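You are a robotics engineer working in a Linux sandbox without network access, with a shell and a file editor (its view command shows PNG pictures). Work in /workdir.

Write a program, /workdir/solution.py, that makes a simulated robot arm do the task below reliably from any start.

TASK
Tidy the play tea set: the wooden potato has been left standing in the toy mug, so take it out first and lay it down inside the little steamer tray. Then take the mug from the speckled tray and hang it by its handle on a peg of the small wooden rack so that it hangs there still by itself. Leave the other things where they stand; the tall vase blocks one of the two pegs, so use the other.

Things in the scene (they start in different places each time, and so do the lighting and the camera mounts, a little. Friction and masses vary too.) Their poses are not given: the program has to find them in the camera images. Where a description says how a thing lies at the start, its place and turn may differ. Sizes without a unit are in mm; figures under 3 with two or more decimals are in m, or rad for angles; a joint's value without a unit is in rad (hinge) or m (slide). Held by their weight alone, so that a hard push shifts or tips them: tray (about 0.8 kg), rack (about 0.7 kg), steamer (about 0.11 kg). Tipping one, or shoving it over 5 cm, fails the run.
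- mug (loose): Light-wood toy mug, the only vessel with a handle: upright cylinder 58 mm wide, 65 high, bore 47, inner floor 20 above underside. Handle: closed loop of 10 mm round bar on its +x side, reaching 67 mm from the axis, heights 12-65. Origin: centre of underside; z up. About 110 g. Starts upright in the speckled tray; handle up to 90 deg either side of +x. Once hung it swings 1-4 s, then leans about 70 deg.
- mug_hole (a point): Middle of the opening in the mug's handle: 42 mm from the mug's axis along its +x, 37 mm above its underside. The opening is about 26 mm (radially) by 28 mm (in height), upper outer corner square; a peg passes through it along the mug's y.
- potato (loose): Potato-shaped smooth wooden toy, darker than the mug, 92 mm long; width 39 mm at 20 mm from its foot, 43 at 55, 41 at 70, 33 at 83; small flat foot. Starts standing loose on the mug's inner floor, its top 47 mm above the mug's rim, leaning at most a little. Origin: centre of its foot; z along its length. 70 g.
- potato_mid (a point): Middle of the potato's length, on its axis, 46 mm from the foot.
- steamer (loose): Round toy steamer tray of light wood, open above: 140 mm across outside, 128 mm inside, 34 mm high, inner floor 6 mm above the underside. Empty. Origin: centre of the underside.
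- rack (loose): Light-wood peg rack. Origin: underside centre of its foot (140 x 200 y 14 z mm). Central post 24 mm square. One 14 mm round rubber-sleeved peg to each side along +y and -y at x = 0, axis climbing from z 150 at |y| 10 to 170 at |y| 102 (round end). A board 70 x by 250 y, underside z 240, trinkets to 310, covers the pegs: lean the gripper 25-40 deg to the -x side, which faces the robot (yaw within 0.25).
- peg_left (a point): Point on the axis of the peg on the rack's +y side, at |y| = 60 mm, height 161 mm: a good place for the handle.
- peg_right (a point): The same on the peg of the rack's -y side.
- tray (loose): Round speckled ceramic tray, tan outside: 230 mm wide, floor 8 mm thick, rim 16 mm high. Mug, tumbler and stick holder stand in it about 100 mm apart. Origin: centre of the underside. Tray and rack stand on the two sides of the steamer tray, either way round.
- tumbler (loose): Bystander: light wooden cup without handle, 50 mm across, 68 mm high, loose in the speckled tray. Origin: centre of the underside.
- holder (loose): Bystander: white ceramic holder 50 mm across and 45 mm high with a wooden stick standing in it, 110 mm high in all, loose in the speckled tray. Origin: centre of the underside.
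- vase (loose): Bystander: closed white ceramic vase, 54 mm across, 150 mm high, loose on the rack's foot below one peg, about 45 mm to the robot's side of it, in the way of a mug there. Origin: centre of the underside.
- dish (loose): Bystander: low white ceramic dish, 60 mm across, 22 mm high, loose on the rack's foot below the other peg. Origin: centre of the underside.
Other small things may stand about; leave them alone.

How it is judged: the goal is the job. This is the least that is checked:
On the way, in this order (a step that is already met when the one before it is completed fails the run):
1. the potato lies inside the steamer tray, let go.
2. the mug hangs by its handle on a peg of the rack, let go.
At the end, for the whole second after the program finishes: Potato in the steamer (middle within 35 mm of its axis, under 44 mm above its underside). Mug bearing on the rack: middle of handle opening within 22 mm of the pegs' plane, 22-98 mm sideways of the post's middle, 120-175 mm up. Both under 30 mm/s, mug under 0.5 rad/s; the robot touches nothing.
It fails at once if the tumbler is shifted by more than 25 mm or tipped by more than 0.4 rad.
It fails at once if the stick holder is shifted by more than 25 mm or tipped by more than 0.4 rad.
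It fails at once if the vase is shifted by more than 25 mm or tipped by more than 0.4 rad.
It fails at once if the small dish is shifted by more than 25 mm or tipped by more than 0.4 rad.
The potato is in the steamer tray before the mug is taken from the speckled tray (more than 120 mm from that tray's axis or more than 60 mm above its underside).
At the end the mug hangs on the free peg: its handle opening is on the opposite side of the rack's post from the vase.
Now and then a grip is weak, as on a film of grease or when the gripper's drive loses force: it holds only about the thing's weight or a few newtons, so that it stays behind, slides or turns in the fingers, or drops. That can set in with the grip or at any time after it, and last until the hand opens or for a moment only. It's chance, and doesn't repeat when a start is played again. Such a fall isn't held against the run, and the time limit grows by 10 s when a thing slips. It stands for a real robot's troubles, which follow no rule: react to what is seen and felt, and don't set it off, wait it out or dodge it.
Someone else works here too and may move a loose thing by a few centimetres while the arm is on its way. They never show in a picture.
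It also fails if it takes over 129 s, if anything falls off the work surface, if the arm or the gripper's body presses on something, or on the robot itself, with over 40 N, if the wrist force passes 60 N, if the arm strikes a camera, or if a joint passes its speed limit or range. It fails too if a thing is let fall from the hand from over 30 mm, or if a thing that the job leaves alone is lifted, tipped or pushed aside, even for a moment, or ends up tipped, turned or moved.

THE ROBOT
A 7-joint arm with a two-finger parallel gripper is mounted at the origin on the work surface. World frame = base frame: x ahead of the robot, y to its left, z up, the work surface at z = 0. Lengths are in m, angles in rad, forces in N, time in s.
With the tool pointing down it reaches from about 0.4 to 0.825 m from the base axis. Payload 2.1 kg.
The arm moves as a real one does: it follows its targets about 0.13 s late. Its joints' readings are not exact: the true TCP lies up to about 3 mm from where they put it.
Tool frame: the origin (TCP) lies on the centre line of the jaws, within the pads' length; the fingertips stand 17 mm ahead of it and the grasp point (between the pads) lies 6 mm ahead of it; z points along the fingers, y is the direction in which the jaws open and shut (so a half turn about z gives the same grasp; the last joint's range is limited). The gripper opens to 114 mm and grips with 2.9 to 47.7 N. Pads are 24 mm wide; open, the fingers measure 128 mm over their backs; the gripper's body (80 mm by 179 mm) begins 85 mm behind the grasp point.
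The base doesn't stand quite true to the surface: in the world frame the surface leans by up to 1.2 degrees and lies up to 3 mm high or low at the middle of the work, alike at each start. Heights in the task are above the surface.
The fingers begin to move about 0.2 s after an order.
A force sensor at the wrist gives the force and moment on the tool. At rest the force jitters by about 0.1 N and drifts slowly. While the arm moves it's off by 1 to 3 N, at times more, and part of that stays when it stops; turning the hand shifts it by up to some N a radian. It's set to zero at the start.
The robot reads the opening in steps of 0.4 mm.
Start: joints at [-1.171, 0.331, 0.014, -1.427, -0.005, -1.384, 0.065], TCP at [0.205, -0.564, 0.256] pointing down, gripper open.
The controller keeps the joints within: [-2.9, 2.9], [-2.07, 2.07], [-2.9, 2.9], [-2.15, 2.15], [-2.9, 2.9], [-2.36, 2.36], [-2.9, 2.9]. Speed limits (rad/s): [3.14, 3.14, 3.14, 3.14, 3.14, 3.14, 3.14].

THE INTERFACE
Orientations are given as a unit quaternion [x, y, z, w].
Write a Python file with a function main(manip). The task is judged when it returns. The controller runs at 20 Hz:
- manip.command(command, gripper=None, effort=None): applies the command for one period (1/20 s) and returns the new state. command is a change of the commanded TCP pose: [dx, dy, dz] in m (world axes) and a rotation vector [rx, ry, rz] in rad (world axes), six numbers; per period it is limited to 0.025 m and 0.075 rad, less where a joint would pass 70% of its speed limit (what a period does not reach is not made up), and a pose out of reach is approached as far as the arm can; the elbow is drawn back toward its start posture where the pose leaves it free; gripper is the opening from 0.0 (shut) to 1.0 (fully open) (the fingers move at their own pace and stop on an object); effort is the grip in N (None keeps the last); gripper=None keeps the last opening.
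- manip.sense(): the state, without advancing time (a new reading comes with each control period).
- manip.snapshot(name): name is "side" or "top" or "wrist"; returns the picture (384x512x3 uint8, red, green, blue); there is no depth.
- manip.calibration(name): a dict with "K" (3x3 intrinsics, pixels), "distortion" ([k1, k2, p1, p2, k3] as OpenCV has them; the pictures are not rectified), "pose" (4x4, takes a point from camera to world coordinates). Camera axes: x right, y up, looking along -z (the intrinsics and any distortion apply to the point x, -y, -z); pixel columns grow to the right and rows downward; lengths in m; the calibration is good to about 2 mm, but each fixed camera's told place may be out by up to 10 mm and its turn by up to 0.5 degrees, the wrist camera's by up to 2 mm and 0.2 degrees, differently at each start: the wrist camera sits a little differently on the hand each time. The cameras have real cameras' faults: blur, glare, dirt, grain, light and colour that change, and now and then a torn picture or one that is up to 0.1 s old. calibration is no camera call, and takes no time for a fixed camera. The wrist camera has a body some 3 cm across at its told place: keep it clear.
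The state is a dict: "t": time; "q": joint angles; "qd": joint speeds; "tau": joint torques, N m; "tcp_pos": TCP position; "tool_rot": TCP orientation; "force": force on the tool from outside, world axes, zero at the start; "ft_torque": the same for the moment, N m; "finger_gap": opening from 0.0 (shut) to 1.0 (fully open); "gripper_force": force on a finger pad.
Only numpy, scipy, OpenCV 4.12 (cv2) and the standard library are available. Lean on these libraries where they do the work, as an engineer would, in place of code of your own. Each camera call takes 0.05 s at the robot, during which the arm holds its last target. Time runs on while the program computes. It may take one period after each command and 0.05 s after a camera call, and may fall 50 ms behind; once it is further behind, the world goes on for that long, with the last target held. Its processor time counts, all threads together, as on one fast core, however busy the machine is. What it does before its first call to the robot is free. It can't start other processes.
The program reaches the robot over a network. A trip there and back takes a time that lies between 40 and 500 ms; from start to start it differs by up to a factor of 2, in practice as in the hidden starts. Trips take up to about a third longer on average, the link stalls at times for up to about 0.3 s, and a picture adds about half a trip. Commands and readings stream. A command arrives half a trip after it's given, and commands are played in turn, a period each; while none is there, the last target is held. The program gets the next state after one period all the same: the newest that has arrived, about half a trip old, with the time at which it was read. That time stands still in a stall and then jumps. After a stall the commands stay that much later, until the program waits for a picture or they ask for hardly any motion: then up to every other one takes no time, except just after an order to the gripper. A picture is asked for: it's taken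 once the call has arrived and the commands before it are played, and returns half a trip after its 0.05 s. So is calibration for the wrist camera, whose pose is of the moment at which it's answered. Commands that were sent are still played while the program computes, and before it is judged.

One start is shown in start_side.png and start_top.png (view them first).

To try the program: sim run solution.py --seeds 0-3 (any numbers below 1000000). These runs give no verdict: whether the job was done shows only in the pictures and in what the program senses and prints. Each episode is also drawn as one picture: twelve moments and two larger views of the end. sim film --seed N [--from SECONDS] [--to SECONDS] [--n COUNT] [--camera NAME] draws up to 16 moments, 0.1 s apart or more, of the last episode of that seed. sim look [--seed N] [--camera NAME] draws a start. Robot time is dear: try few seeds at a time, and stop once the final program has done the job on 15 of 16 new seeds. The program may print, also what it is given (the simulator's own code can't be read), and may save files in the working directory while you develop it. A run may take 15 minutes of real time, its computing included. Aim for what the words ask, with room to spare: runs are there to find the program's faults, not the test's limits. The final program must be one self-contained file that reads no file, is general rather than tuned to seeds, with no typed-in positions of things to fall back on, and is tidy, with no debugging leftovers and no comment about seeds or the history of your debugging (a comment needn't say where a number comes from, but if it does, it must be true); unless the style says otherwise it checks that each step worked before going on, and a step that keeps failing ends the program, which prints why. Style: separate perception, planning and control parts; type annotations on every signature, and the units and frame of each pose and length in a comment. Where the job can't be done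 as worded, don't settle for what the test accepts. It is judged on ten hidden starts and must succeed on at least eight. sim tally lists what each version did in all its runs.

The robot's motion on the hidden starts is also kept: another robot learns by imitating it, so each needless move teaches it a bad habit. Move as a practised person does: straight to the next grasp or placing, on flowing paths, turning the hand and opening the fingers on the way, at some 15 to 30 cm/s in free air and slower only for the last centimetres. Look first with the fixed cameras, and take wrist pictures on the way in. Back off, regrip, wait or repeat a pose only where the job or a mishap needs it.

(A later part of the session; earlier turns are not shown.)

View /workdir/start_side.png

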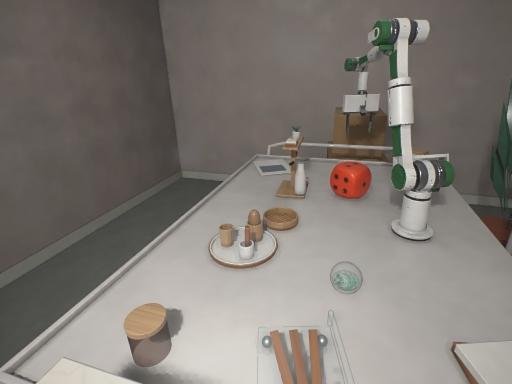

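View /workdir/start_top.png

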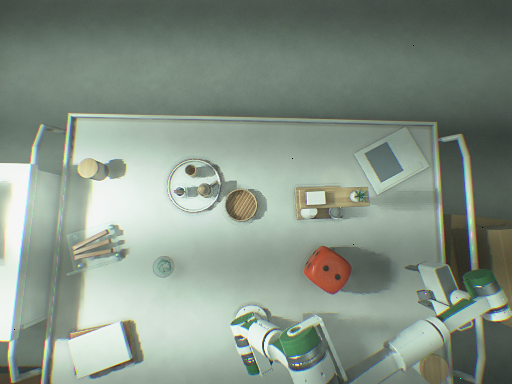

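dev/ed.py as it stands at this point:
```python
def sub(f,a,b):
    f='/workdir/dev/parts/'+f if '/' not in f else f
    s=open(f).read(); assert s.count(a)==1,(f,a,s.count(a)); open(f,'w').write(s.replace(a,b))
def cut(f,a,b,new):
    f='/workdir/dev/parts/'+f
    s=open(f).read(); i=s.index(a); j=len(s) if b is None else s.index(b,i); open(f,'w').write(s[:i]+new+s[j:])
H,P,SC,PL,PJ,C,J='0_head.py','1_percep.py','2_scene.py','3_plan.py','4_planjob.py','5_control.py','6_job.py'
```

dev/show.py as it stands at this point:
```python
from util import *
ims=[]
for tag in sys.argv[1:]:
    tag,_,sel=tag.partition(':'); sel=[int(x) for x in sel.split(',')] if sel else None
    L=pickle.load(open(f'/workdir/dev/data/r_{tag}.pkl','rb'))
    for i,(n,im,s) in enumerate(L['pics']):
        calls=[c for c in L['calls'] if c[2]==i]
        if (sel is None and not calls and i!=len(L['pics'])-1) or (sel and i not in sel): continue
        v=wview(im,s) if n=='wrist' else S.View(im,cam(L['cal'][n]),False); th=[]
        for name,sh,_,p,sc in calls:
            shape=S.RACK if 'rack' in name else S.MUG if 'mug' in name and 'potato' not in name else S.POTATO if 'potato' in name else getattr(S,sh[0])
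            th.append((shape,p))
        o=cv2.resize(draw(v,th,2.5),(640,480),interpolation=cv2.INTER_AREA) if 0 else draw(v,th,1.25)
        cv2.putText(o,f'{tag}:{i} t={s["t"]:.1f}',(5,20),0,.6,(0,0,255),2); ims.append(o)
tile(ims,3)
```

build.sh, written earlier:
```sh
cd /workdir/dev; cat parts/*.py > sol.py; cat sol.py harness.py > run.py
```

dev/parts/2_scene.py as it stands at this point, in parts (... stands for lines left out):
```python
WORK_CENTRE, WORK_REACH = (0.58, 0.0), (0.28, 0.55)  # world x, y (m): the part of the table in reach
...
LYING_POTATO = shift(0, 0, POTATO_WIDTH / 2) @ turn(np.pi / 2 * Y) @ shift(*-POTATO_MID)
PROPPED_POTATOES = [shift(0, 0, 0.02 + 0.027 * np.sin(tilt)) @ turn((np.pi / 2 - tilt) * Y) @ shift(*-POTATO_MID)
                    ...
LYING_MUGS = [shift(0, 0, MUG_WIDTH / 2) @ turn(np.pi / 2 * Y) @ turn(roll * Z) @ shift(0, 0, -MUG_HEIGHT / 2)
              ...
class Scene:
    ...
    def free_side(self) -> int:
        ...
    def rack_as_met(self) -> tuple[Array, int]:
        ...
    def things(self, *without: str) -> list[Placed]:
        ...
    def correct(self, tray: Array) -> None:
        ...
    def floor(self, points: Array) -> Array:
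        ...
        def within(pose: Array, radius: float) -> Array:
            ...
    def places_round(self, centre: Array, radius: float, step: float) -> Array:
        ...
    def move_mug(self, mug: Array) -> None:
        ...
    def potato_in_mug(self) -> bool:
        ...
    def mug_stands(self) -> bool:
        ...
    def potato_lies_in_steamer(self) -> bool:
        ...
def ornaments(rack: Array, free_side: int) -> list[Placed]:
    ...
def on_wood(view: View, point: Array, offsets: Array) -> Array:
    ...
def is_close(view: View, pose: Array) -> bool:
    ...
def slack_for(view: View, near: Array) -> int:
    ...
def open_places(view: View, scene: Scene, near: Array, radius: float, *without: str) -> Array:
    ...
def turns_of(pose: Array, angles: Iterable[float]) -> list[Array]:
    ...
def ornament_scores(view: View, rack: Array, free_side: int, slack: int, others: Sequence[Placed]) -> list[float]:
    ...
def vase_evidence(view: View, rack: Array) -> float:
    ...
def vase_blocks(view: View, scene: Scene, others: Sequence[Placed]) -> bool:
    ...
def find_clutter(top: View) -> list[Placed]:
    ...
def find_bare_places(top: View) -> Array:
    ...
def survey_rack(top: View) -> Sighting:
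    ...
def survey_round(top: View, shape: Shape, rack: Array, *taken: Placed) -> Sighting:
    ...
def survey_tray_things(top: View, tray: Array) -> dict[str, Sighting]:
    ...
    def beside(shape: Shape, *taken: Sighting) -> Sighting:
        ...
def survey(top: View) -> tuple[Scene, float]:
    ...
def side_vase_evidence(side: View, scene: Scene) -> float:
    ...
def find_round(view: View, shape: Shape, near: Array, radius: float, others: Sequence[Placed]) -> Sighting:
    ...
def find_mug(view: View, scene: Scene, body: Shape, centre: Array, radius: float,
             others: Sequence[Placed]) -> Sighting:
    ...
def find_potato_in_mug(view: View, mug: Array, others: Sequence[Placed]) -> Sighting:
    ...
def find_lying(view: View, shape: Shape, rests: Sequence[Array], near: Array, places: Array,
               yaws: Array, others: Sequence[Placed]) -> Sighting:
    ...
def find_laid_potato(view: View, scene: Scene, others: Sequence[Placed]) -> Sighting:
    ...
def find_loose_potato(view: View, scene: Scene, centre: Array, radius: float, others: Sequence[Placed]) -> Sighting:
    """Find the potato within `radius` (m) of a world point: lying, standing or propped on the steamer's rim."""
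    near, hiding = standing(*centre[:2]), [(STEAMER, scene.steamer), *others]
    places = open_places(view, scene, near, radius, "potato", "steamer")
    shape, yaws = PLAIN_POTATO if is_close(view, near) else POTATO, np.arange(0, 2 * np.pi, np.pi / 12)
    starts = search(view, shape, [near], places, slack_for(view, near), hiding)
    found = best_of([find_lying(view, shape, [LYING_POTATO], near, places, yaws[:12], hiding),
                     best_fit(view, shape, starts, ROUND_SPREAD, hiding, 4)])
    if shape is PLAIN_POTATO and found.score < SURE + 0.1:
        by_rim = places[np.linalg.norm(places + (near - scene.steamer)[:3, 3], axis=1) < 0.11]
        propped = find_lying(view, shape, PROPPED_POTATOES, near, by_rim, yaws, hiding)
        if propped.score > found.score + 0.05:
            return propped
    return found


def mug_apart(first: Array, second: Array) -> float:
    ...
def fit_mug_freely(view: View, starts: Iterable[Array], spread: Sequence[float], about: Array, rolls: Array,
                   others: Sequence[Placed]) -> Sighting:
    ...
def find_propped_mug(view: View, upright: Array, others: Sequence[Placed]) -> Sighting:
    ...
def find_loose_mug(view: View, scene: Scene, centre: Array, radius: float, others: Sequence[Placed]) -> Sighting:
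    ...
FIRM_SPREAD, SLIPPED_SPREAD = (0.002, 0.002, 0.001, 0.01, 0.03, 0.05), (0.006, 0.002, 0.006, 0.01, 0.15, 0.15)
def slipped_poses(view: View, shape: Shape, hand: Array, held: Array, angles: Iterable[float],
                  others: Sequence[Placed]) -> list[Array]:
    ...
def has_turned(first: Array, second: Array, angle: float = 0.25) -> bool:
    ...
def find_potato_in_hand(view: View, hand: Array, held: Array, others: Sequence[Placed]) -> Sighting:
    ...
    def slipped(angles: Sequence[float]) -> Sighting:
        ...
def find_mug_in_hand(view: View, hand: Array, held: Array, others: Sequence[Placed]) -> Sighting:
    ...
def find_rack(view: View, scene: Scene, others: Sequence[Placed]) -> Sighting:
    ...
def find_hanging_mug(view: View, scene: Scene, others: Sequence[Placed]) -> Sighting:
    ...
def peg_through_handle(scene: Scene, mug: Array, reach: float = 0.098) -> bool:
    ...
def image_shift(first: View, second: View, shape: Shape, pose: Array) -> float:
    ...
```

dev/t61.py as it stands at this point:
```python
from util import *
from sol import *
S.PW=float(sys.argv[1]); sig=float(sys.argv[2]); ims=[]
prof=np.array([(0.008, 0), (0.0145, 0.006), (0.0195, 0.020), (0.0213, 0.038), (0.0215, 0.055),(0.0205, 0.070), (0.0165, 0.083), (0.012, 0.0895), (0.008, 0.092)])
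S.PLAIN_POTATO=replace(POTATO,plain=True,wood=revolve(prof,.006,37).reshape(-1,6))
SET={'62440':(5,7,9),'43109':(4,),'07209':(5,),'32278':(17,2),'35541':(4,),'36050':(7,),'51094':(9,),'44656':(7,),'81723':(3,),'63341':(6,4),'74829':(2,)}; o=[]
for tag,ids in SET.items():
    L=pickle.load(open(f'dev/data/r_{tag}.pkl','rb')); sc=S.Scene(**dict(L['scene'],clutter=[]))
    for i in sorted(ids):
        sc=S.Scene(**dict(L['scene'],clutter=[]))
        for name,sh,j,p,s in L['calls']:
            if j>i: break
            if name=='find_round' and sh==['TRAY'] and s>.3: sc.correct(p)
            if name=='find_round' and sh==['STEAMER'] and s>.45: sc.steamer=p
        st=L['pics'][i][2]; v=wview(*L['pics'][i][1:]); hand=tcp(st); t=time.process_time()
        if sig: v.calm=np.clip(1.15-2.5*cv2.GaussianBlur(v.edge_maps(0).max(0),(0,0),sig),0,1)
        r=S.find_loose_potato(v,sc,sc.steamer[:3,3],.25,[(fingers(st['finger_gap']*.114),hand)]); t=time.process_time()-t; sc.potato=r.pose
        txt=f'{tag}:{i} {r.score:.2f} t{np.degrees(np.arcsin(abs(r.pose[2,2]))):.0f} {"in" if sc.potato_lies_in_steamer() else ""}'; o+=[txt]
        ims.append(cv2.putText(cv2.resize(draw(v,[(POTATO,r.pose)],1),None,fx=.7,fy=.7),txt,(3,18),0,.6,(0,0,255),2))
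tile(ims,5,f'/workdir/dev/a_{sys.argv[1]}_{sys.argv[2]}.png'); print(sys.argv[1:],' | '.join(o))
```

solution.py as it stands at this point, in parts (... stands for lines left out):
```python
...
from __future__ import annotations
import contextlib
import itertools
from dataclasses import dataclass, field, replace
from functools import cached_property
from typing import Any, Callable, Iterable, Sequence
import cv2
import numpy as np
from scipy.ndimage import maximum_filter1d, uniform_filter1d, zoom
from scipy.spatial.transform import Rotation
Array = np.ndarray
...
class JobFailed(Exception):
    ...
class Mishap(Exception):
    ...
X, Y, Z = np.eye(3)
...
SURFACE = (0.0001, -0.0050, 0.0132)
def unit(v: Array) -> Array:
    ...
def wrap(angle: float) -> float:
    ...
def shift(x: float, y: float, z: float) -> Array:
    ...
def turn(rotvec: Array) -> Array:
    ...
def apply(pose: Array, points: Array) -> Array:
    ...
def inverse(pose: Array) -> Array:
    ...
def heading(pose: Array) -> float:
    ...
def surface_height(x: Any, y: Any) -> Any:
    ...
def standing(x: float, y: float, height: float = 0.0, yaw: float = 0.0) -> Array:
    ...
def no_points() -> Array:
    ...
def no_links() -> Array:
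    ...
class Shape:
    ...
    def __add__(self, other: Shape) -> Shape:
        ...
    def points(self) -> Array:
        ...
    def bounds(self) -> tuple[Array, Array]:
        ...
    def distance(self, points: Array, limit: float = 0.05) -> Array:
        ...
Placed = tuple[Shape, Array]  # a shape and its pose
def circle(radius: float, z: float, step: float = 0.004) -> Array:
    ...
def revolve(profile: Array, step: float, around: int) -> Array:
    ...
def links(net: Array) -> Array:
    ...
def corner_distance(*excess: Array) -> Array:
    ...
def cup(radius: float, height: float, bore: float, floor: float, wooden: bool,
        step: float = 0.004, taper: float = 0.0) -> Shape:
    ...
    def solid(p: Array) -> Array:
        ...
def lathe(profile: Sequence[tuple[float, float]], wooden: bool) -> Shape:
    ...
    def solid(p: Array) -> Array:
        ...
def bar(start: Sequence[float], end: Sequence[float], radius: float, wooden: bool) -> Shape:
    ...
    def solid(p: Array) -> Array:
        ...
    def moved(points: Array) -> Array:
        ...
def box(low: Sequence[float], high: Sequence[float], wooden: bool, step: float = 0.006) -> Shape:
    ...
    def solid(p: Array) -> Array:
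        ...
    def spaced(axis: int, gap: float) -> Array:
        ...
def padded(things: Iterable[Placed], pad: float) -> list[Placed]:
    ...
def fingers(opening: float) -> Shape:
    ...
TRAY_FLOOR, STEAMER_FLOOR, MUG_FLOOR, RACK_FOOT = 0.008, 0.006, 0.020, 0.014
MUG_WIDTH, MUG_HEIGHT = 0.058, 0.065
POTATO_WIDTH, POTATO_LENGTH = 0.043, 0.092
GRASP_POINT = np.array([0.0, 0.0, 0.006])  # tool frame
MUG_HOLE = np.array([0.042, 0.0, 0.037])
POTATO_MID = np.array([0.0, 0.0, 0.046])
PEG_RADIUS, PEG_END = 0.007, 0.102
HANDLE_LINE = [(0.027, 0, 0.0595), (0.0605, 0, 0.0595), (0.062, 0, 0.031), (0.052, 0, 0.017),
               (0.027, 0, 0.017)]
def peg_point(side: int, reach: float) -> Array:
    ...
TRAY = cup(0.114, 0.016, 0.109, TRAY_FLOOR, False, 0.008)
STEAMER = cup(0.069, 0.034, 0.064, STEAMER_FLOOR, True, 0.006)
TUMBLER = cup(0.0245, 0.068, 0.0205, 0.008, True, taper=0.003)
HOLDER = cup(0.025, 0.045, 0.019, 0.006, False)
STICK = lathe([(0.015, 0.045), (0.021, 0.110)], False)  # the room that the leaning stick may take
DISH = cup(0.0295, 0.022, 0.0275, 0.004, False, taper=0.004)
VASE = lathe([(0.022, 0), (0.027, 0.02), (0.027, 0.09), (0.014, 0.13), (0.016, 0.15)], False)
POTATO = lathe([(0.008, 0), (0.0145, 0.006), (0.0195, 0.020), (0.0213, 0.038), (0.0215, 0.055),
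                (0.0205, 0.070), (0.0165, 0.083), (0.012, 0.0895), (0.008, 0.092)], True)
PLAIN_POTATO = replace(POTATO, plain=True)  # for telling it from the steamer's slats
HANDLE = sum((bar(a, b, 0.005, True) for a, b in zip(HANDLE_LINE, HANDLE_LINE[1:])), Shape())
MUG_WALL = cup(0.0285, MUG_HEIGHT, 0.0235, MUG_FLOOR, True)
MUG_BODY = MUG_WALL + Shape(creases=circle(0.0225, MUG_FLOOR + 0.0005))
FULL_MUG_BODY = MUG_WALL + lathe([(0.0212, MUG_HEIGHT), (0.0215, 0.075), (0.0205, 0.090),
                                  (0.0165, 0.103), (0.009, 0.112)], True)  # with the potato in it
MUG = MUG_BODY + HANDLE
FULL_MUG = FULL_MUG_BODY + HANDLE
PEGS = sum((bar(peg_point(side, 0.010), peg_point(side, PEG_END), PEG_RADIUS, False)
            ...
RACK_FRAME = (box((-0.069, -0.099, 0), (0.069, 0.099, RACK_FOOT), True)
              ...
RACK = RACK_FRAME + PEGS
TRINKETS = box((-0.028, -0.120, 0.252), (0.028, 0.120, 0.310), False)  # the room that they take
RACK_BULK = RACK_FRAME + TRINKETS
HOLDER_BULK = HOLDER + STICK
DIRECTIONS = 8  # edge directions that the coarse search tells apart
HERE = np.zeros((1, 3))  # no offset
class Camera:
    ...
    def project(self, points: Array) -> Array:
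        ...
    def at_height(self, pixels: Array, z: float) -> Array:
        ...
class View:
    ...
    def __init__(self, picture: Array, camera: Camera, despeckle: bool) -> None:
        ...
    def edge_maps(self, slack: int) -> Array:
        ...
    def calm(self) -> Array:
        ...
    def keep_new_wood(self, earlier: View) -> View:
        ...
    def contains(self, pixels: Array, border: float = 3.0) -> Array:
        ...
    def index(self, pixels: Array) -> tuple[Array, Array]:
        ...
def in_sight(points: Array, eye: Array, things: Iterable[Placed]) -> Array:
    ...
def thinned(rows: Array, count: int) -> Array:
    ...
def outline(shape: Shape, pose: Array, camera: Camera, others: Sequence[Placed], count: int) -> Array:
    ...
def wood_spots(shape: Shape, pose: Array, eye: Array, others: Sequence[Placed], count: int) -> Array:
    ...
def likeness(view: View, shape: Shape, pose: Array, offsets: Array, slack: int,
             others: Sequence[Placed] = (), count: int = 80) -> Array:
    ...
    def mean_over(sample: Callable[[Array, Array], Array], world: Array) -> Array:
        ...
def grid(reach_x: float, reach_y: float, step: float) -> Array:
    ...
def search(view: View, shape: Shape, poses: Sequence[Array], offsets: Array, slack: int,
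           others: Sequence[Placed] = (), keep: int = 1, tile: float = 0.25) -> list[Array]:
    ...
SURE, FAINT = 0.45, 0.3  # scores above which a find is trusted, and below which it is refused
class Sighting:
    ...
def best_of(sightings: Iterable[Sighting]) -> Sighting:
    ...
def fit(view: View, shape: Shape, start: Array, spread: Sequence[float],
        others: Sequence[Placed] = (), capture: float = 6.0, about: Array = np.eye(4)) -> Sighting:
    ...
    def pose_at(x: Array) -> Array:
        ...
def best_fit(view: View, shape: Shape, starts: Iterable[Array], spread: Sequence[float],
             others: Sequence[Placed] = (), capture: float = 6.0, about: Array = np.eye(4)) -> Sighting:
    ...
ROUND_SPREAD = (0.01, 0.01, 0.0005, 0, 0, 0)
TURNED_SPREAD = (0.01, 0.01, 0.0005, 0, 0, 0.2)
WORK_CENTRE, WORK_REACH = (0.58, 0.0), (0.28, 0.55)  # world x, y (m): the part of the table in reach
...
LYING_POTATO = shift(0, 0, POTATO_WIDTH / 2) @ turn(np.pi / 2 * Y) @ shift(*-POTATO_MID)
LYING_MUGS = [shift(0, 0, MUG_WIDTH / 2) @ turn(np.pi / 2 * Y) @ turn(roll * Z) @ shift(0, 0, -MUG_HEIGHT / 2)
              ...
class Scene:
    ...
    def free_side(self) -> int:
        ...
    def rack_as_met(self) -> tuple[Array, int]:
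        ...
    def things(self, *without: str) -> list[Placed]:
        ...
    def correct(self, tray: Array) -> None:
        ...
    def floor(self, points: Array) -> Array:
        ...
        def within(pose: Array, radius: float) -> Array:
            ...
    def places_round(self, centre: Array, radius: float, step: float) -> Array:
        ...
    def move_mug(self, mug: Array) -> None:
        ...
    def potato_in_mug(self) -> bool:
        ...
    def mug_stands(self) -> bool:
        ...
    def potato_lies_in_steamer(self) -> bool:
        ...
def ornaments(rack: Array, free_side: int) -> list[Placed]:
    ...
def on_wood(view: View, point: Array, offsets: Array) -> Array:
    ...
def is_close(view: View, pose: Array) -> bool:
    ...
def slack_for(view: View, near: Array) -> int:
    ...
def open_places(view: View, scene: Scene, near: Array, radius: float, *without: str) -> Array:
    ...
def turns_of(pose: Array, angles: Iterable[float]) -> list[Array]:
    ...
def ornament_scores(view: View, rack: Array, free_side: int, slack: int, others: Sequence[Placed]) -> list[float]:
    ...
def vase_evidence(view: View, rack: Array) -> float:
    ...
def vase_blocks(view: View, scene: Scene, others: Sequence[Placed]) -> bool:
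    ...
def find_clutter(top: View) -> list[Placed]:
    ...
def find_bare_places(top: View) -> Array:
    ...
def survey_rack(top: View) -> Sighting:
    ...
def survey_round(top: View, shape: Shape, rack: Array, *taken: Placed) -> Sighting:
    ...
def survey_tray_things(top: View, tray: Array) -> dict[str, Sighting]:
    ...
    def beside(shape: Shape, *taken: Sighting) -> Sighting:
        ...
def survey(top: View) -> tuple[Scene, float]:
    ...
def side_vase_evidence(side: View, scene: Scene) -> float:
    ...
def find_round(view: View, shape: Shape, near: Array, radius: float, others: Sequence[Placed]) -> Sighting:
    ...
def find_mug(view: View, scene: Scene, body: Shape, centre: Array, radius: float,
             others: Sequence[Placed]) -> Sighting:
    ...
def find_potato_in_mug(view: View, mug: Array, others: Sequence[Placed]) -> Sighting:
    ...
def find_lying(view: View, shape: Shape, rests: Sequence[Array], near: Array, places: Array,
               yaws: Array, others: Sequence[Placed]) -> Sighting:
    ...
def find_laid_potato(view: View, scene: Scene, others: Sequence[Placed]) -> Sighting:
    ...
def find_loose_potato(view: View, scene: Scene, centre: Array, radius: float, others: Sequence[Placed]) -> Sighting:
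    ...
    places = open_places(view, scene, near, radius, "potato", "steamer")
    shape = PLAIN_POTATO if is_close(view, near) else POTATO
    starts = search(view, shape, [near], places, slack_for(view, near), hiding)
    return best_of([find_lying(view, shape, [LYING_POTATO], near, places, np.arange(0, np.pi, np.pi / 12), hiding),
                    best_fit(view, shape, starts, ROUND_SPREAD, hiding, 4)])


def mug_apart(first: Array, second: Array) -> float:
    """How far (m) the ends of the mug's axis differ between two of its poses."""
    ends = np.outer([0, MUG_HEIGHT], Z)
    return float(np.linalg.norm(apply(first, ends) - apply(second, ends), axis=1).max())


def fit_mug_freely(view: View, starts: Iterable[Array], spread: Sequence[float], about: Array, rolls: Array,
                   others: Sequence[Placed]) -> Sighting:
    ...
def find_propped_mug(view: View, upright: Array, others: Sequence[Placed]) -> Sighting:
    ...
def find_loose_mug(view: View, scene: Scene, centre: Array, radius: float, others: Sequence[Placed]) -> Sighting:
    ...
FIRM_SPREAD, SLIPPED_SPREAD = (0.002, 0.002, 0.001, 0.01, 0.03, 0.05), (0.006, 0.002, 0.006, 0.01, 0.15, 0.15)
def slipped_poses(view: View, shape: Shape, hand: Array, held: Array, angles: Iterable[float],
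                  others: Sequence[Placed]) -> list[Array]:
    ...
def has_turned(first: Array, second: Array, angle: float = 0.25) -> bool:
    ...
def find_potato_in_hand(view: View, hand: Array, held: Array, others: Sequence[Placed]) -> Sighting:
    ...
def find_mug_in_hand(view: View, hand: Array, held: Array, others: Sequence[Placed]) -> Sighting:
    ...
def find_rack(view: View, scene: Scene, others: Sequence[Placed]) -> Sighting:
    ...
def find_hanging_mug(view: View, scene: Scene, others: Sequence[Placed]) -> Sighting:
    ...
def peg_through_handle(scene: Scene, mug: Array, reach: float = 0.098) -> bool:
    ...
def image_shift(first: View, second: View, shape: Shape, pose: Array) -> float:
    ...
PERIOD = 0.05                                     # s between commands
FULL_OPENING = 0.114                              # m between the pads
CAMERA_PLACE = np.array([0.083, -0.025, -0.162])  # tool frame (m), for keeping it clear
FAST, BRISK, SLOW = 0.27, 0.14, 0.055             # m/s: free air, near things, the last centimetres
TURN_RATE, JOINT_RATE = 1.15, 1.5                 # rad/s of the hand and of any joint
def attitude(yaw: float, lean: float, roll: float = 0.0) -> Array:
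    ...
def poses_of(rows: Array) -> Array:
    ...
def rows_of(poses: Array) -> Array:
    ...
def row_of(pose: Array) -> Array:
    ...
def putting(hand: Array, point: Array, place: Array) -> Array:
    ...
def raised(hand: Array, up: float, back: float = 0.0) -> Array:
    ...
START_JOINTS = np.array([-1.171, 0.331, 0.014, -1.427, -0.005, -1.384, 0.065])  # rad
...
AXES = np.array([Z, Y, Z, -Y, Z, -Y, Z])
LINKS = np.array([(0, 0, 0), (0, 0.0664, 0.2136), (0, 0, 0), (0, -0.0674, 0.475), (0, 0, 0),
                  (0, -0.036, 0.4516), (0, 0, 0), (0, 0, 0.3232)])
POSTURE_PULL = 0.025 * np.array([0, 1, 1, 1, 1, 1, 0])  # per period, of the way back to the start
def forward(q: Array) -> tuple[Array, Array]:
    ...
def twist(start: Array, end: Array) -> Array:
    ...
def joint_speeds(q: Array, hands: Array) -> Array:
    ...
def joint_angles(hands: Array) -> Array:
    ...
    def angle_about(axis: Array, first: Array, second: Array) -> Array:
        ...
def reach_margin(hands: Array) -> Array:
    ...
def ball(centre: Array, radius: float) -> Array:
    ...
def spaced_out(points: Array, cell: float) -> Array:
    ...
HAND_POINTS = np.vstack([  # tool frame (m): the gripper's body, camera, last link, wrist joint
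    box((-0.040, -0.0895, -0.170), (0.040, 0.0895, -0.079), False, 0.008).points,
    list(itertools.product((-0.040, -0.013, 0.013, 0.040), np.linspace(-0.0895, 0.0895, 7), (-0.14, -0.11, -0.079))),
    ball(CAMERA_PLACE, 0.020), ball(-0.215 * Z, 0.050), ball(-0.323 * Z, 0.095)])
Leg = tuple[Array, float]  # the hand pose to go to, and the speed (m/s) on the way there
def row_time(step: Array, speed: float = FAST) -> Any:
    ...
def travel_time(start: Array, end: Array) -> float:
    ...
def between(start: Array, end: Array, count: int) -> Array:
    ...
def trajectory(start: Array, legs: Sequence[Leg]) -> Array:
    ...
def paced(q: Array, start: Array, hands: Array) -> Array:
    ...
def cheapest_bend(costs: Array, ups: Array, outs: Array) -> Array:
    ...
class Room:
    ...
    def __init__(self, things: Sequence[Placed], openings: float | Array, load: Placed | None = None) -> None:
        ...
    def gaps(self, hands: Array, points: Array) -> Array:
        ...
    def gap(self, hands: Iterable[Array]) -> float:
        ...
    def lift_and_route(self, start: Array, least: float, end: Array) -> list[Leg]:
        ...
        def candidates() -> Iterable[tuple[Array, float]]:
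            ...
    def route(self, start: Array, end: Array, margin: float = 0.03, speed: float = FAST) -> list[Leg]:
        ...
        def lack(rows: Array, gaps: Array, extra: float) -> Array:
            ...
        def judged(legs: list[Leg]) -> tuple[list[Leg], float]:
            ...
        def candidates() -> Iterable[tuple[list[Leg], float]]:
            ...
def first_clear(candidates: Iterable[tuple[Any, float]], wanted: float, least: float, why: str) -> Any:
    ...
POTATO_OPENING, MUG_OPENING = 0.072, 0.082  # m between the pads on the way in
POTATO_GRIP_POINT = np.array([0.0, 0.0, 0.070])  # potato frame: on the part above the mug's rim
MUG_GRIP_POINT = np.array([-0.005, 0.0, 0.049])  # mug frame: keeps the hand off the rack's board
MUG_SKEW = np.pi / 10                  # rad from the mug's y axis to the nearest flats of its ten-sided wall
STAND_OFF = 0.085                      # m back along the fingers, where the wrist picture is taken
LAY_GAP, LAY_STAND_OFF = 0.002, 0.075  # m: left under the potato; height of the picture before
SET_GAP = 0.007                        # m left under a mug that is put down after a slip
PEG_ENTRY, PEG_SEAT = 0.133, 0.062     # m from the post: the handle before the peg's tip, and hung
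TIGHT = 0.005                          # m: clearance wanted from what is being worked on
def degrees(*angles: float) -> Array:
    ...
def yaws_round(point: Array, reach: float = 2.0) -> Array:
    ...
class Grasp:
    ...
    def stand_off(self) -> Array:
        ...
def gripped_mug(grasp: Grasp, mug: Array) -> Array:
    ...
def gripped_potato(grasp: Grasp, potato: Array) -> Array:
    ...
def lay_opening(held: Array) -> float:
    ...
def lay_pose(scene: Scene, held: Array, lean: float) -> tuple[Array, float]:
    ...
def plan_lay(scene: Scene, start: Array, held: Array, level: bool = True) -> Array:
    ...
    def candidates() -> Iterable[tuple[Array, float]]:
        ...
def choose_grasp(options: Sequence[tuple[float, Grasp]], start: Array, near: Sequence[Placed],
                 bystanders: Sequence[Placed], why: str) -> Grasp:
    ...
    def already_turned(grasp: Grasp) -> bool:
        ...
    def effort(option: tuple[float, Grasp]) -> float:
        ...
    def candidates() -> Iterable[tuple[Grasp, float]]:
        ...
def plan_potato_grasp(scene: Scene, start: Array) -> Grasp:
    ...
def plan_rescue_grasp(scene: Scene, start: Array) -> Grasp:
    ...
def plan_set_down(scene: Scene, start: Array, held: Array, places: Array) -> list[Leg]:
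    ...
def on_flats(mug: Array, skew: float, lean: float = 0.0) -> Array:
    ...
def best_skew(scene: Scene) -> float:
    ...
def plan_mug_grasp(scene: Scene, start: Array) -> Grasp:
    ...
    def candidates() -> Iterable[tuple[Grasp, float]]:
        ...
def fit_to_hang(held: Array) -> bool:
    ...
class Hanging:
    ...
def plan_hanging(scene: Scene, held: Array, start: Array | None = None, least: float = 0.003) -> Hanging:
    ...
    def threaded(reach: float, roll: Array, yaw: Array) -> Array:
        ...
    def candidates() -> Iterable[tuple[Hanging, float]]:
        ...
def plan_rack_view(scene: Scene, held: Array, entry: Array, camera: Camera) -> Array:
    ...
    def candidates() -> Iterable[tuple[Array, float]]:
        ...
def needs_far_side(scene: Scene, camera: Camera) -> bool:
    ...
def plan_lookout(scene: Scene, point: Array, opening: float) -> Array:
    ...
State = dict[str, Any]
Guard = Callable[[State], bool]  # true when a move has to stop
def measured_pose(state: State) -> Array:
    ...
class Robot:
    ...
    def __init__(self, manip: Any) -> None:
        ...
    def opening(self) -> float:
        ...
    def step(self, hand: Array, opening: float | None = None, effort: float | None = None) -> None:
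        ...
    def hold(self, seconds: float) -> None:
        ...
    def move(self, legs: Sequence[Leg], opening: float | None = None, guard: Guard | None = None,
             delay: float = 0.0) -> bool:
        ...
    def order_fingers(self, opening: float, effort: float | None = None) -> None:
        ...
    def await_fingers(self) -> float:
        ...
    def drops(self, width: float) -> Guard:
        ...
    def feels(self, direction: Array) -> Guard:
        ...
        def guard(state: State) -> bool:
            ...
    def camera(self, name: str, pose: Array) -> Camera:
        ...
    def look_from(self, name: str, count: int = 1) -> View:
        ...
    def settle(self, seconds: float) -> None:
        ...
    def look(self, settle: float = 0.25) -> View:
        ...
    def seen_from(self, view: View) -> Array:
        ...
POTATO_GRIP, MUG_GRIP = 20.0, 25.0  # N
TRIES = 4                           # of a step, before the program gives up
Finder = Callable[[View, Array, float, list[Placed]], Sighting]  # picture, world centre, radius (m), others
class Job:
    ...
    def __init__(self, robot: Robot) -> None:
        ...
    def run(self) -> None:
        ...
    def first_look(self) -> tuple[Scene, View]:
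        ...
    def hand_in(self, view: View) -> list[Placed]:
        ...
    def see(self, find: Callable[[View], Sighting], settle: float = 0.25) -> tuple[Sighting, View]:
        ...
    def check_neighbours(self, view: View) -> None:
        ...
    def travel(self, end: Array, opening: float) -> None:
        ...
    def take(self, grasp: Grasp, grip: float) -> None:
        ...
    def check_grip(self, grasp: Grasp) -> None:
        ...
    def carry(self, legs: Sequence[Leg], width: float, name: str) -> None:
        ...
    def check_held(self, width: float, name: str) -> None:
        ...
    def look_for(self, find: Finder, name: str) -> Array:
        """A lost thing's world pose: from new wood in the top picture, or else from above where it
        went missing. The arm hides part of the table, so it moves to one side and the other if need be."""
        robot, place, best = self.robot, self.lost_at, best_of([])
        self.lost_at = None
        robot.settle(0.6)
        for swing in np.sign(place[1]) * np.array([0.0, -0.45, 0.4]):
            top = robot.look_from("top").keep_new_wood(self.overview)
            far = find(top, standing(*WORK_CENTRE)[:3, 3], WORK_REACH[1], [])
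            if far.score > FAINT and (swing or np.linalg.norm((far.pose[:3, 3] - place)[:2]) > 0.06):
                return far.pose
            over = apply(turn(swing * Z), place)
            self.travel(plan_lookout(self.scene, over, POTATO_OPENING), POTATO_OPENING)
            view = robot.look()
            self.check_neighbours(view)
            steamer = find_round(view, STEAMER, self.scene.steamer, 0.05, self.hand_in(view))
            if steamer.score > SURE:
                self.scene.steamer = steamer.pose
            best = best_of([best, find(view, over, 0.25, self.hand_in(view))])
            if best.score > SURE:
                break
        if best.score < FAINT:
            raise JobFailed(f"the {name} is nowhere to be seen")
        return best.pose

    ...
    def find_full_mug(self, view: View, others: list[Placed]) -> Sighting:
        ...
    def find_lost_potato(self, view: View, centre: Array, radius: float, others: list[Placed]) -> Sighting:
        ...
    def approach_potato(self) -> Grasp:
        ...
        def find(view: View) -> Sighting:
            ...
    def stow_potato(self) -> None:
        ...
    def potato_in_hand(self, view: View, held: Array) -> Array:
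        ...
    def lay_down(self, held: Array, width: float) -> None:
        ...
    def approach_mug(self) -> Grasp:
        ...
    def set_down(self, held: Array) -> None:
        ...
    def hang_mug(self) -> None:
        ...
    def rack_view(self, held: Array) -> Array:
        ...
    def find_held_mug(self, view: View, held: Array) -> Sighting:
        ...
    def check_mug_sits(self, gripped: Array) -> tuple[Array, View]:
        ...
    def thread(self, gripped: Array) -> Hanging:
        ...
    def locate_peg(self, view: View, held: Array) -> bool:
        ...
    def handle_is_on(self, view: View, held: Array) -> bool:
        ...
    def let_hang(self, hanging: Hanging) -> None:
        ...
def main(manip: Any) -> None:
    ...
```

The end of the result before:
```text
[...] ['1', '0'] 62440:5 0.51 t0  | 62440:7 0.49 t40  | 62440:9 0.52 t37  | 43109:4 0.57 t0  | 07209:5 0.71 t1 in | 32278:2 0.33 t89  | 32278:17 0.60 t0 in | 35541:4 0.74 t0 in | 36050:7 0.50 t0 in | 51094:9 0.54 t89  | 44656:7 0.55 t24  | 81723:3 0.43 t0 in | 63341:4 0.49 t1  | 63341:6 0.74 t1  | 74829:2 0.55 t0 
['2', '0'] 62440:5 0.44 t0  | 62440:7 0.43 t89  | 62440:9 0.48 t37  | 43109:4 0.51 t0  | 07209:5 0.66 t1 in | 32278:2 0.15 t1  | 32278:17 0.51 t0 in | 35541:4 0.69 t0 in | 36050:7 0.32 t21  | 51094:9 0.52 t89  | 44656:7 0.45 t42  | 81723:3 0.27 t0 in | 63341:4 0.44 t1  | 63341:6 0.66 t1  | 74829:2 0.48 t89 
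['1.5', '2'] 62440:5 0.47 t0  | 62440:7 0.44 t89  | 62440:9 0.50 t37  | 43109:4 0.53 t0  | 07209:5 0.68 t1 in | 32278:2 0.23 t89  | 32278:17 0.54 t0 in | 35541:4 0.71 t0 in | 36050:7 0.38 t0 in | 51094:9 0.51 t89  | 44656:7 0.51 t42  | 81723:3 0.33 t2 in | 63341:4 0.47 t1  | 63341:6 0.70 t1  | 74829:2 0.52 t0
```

```bash
cd /workdir/dev; cp /tmp/p_keep.py parts/1_percep.py; python3 - <<'E'
from ed import *
cut(SC,"    found = best_of([find_lying(view, shape, [LYING_POTATO], near, places, yaws[:12]","def mug_apart(",'''    upright = best_fit(view, shape, starts, ROUND_SPREAD, hiding, 4)
    found = best_of([find_lying(view, shape, [LYING_POTATO], near, places, yaws[:12], hiding),
                     Sighting(upright.pose, upright.score - 0.12)])  # it seldom lands on its foot
    if shape is PLAIN_POTATO and found.score < SURE:
        by_rim = places[np.linalg.norm(places + (near - scene.steamer)[:3, 3], axis=1) < 0.11]
        found = best_of([found, find_lying(view, shape, PROPPED_POTATOES, near, by_rim, yaws, hiding)])
    return found


''')
s=open('t61.py').read()
s=s.replace("S.PW=float(sys.argv[1]); ","").replace("S.PLAIN_POTATO=replace","if sys.argv[1]=='d': S.PLAIN_POTATO=replace").replace("if sig: v.calm=np.clip(1.15-2.5*cv2.GaussianBlur(v.edge_maps(0).max(0),(0,0),sig),0,1)","""if sig:
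            v.calm; r,g,b=cv2.split(cv2.GaussianBlur(v.picture.astype(np.float32),(0,0),1.0)); hue=np.clip((g-b)/np.maximum(r-b,8),.3,.8)
            v.shades[...,1]=sig*(hue-.3)*v.wood+v.shades[...,1]*.5; v.dx=cv2.Sobel(v.shades,cv2.CV_32F,1,0,scale=1/8); v.dy=cv2.Sobel(v.shades,cv2.CV_32F,0,1,scale=1/8); v._edge_maps={}""")
open('t61.py','w').write(s)
E
sh build.sh; cd ..; for a in "s 0" "s 3" "d 0" "d 3"; do python3 dev/t61.py $a & done; wait
```

```text
['s', '3'] 62440:5 0.41 t0  | 62440:7 0.39 t40  | 62440:9 0.37 t24  | 43109:4 0.49 t0  | 07209:5 0.65 t1 in | 32278:2 0.38 t26  | 32278:17 0.62 t0 in | 35541:4 0.60 t0 in | 36050:7 0.66 t0 in | 51094:9 0.42 t39  | 44656:7 0.46 t0 in | 81723:3 0.43 t0  | 63341:4 0.37 t0  | 63341:6 0.67 t1  | 74829:2 0.35 t0 
['s', '0'] 62440:5 0.37 t0  | 62440:7 0.33 t40  | 62440:9 0.34 t39  | 43109:4 0.47 t0  | 07209:5 0.64 t1 in | 32278:2 0.39 t26  | 32278:17 0.59 t0 in | 35541:4 0.62 t0 in | 36050:7 0.67 t0 in | 51094:9 0.48 t0 in | 44656:7 0.54 t24  | 81723:3 0.42 t1  | 63341:4 0.33 t23  | 63341:6 0.72 t1  | 74829:2 0.28 t0 
['d', '0'] 62440:5 0.34 t0  | 62440:7 0.33 t40  | 62440:9 0.33 t0  | 43109:4 0.49 t0  | 07209:5 0.62 t1 in | 32278:2 0.31 t24  | 32278:17 0.57 t0 in | 35541:4 0.66 t0 in | 36050:7 0.56 t0 in | 51094:9 0.48 t0 in | 44656:7 0.50 t45  | 81723:3 0.42 t1  | 63341:4 0.36 t0 in | 63341:6 0.73 t1  | 74829:2 0.37 t1 
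['d', '3'] 62440:5 0.41 t26  | 62440:7 0.39 t40  | 62440:9 0.36 t24  | 43109:4 0.48 t1  | 07209:5 0.63 t1 in | 32278:2 0.32 t22  | 32278:17 0.60 t0 in | 35541:4 0.65 t0 in | 36050:7 0.55 t0 in | 51094:9 0.43 t39  | 44656:7 0.51 t23  | 81723:3 0.43 t0  | 63341:4 0.37 t0  | 63341:6 0.56 t0  | 74829:2 0.37 t0
```

```bash
cd /workdir/dev; python3 - <<'E'
from ed import *
sub(SC,"""        found = best_of([found, find_lying(view, shape, PROPPED_POTATOES, near, by_rim, yaws, hiding)])
    return found
""","""        propped = find_lying(view, shape, PROPPED_POTATOES, near, by_rim, yaws, hiding)
        if propped.score > found.score + 0.03:
            return propped
    return found
""")
sub(J,"""        robot, place, best = self.robot, self.lost_at, best_of([])
""","""        robot, place, sightings = self.robot, self.lost_at, []
""")
sub(J,"""            best = best_of([best, find(view, over, 0.25, self.hand_in(view))])
            if best.score > SURE:
                break
        if best.score < FAINT:
            raise JobFailed(f"the {name} is nowhere to be seen")
        return best.pose
""","""            seen = find(view, over, 0.25, self.hand_in(view))
            if seen.score > SURE:
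                return seen.pose
            if seen.score > FAINT:
                sightings.append(seen)
        if not sightings:
            raise JobFailed(f"the {name} is nowhere to be seen")
        # Of faint finds, one near where the thing went missing is the likelier.
        return max(sightings, key=lambda seen: seen.score - 0.4 * np.linalg.norm((seen.pose[:3, 3] - place)[:2])).pose
""")
E
sh build.sh; awk 'length>120' sol.py; cd ..; echo "[(1,38,5,0.8)]" > dev/fault.txt; sim run dev/run.py --seeds 301; echo "[]" > dev/fault.txt
```

```text
seed 301: ran (27.92 s, 5.02 s of it while the program computed)
  peaks (forces smoothed over 0.04 s; joint_speed as a share of its limit): {'wrist_N': 1.22, 'joint_speed': 0.44}; upsets: ['steamer was moved 23 mm at 5.1 s']
  printed:
      survey 0.31 side -0.15 steamer=[418. -75.]/0.00 mug=[486. 191.]/0.62 rack=[ 592. -325.]/0.22 cpu=1.25
        0.0 side_vase_evidence -0.10
        5.9 roundTRAY #2 s=0.75 p=[496 153   0] h=0.00
        5.9 mugFULL_MUG_BODY #2 s=0.58 p=[488 210   8] h=0.61
        5.9 potato_in_mug #2 s=0.62 p=[489 210  28] h=0.61
            lay [-87.   0.  45.] cpu=0.04
            grip 41.9 19.9 off [-0.2 -0.3 -0.1]
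       FAULT 0.8
       11.6 roundSTEAMER #3 s=0.73 p=[438 -46  -2] h=0.00
    Try 1 to lay the potato in the steamer: the potato slipped out of the fingers.
       11.6 loose_potato #4 s=0.19 p=[ 324 -252   16] h=1.86 z=[ 1.    0.01 -0.  ] cpu=0.5
       16.0 roundSTEAMER #5 s=0.73 p=[434 -44  -3] h=0.00
       16.0 loose_potato #5 s=0.35 p=[381 -40  11] h=0.04 z=[0.76 0.01 0.65] cpu=1.8
       16.0 loose_potato #6 s=0.14 p=[265  -3  20] h=1.96 z=[ 1.    0.05 -0.  ] cpu=0.4
            off [ 0.6 -2.8  0.1]
       20.0 roundSTEAMER #7 s=0.71 p=[433 -45  -3] h=0.00
       20.0 loose_potato #7 s=0.36 p=[ 465 -106   23] h=2.25 z=[-0.94  0.34  0.02] cpu=1.7
       20.0 loose_potato #8 s=0.23 p=[268 173  23] h=2.02 z=[ 0.92  0.38 -0.  ] cpu=0.4
       24.4 roundSTEAMER #9 s=0.80 p=[434 -43  -3] h=0.00
       24.4 loose_potato #9 s=0.32 p=[491 -58  11] h=-3.07 z=[-0.77 -0.06  0.63] cpu=1.5
    Stopped: no room to grasp the potato.
    log 62440
seed 301 drawn, picture: /workdir/pics/film_57_301.png
1 run
```

```bash
cd /workdir/dev; python3 show.py 62440:5,7,9
```

View /workdir/dev/a.png

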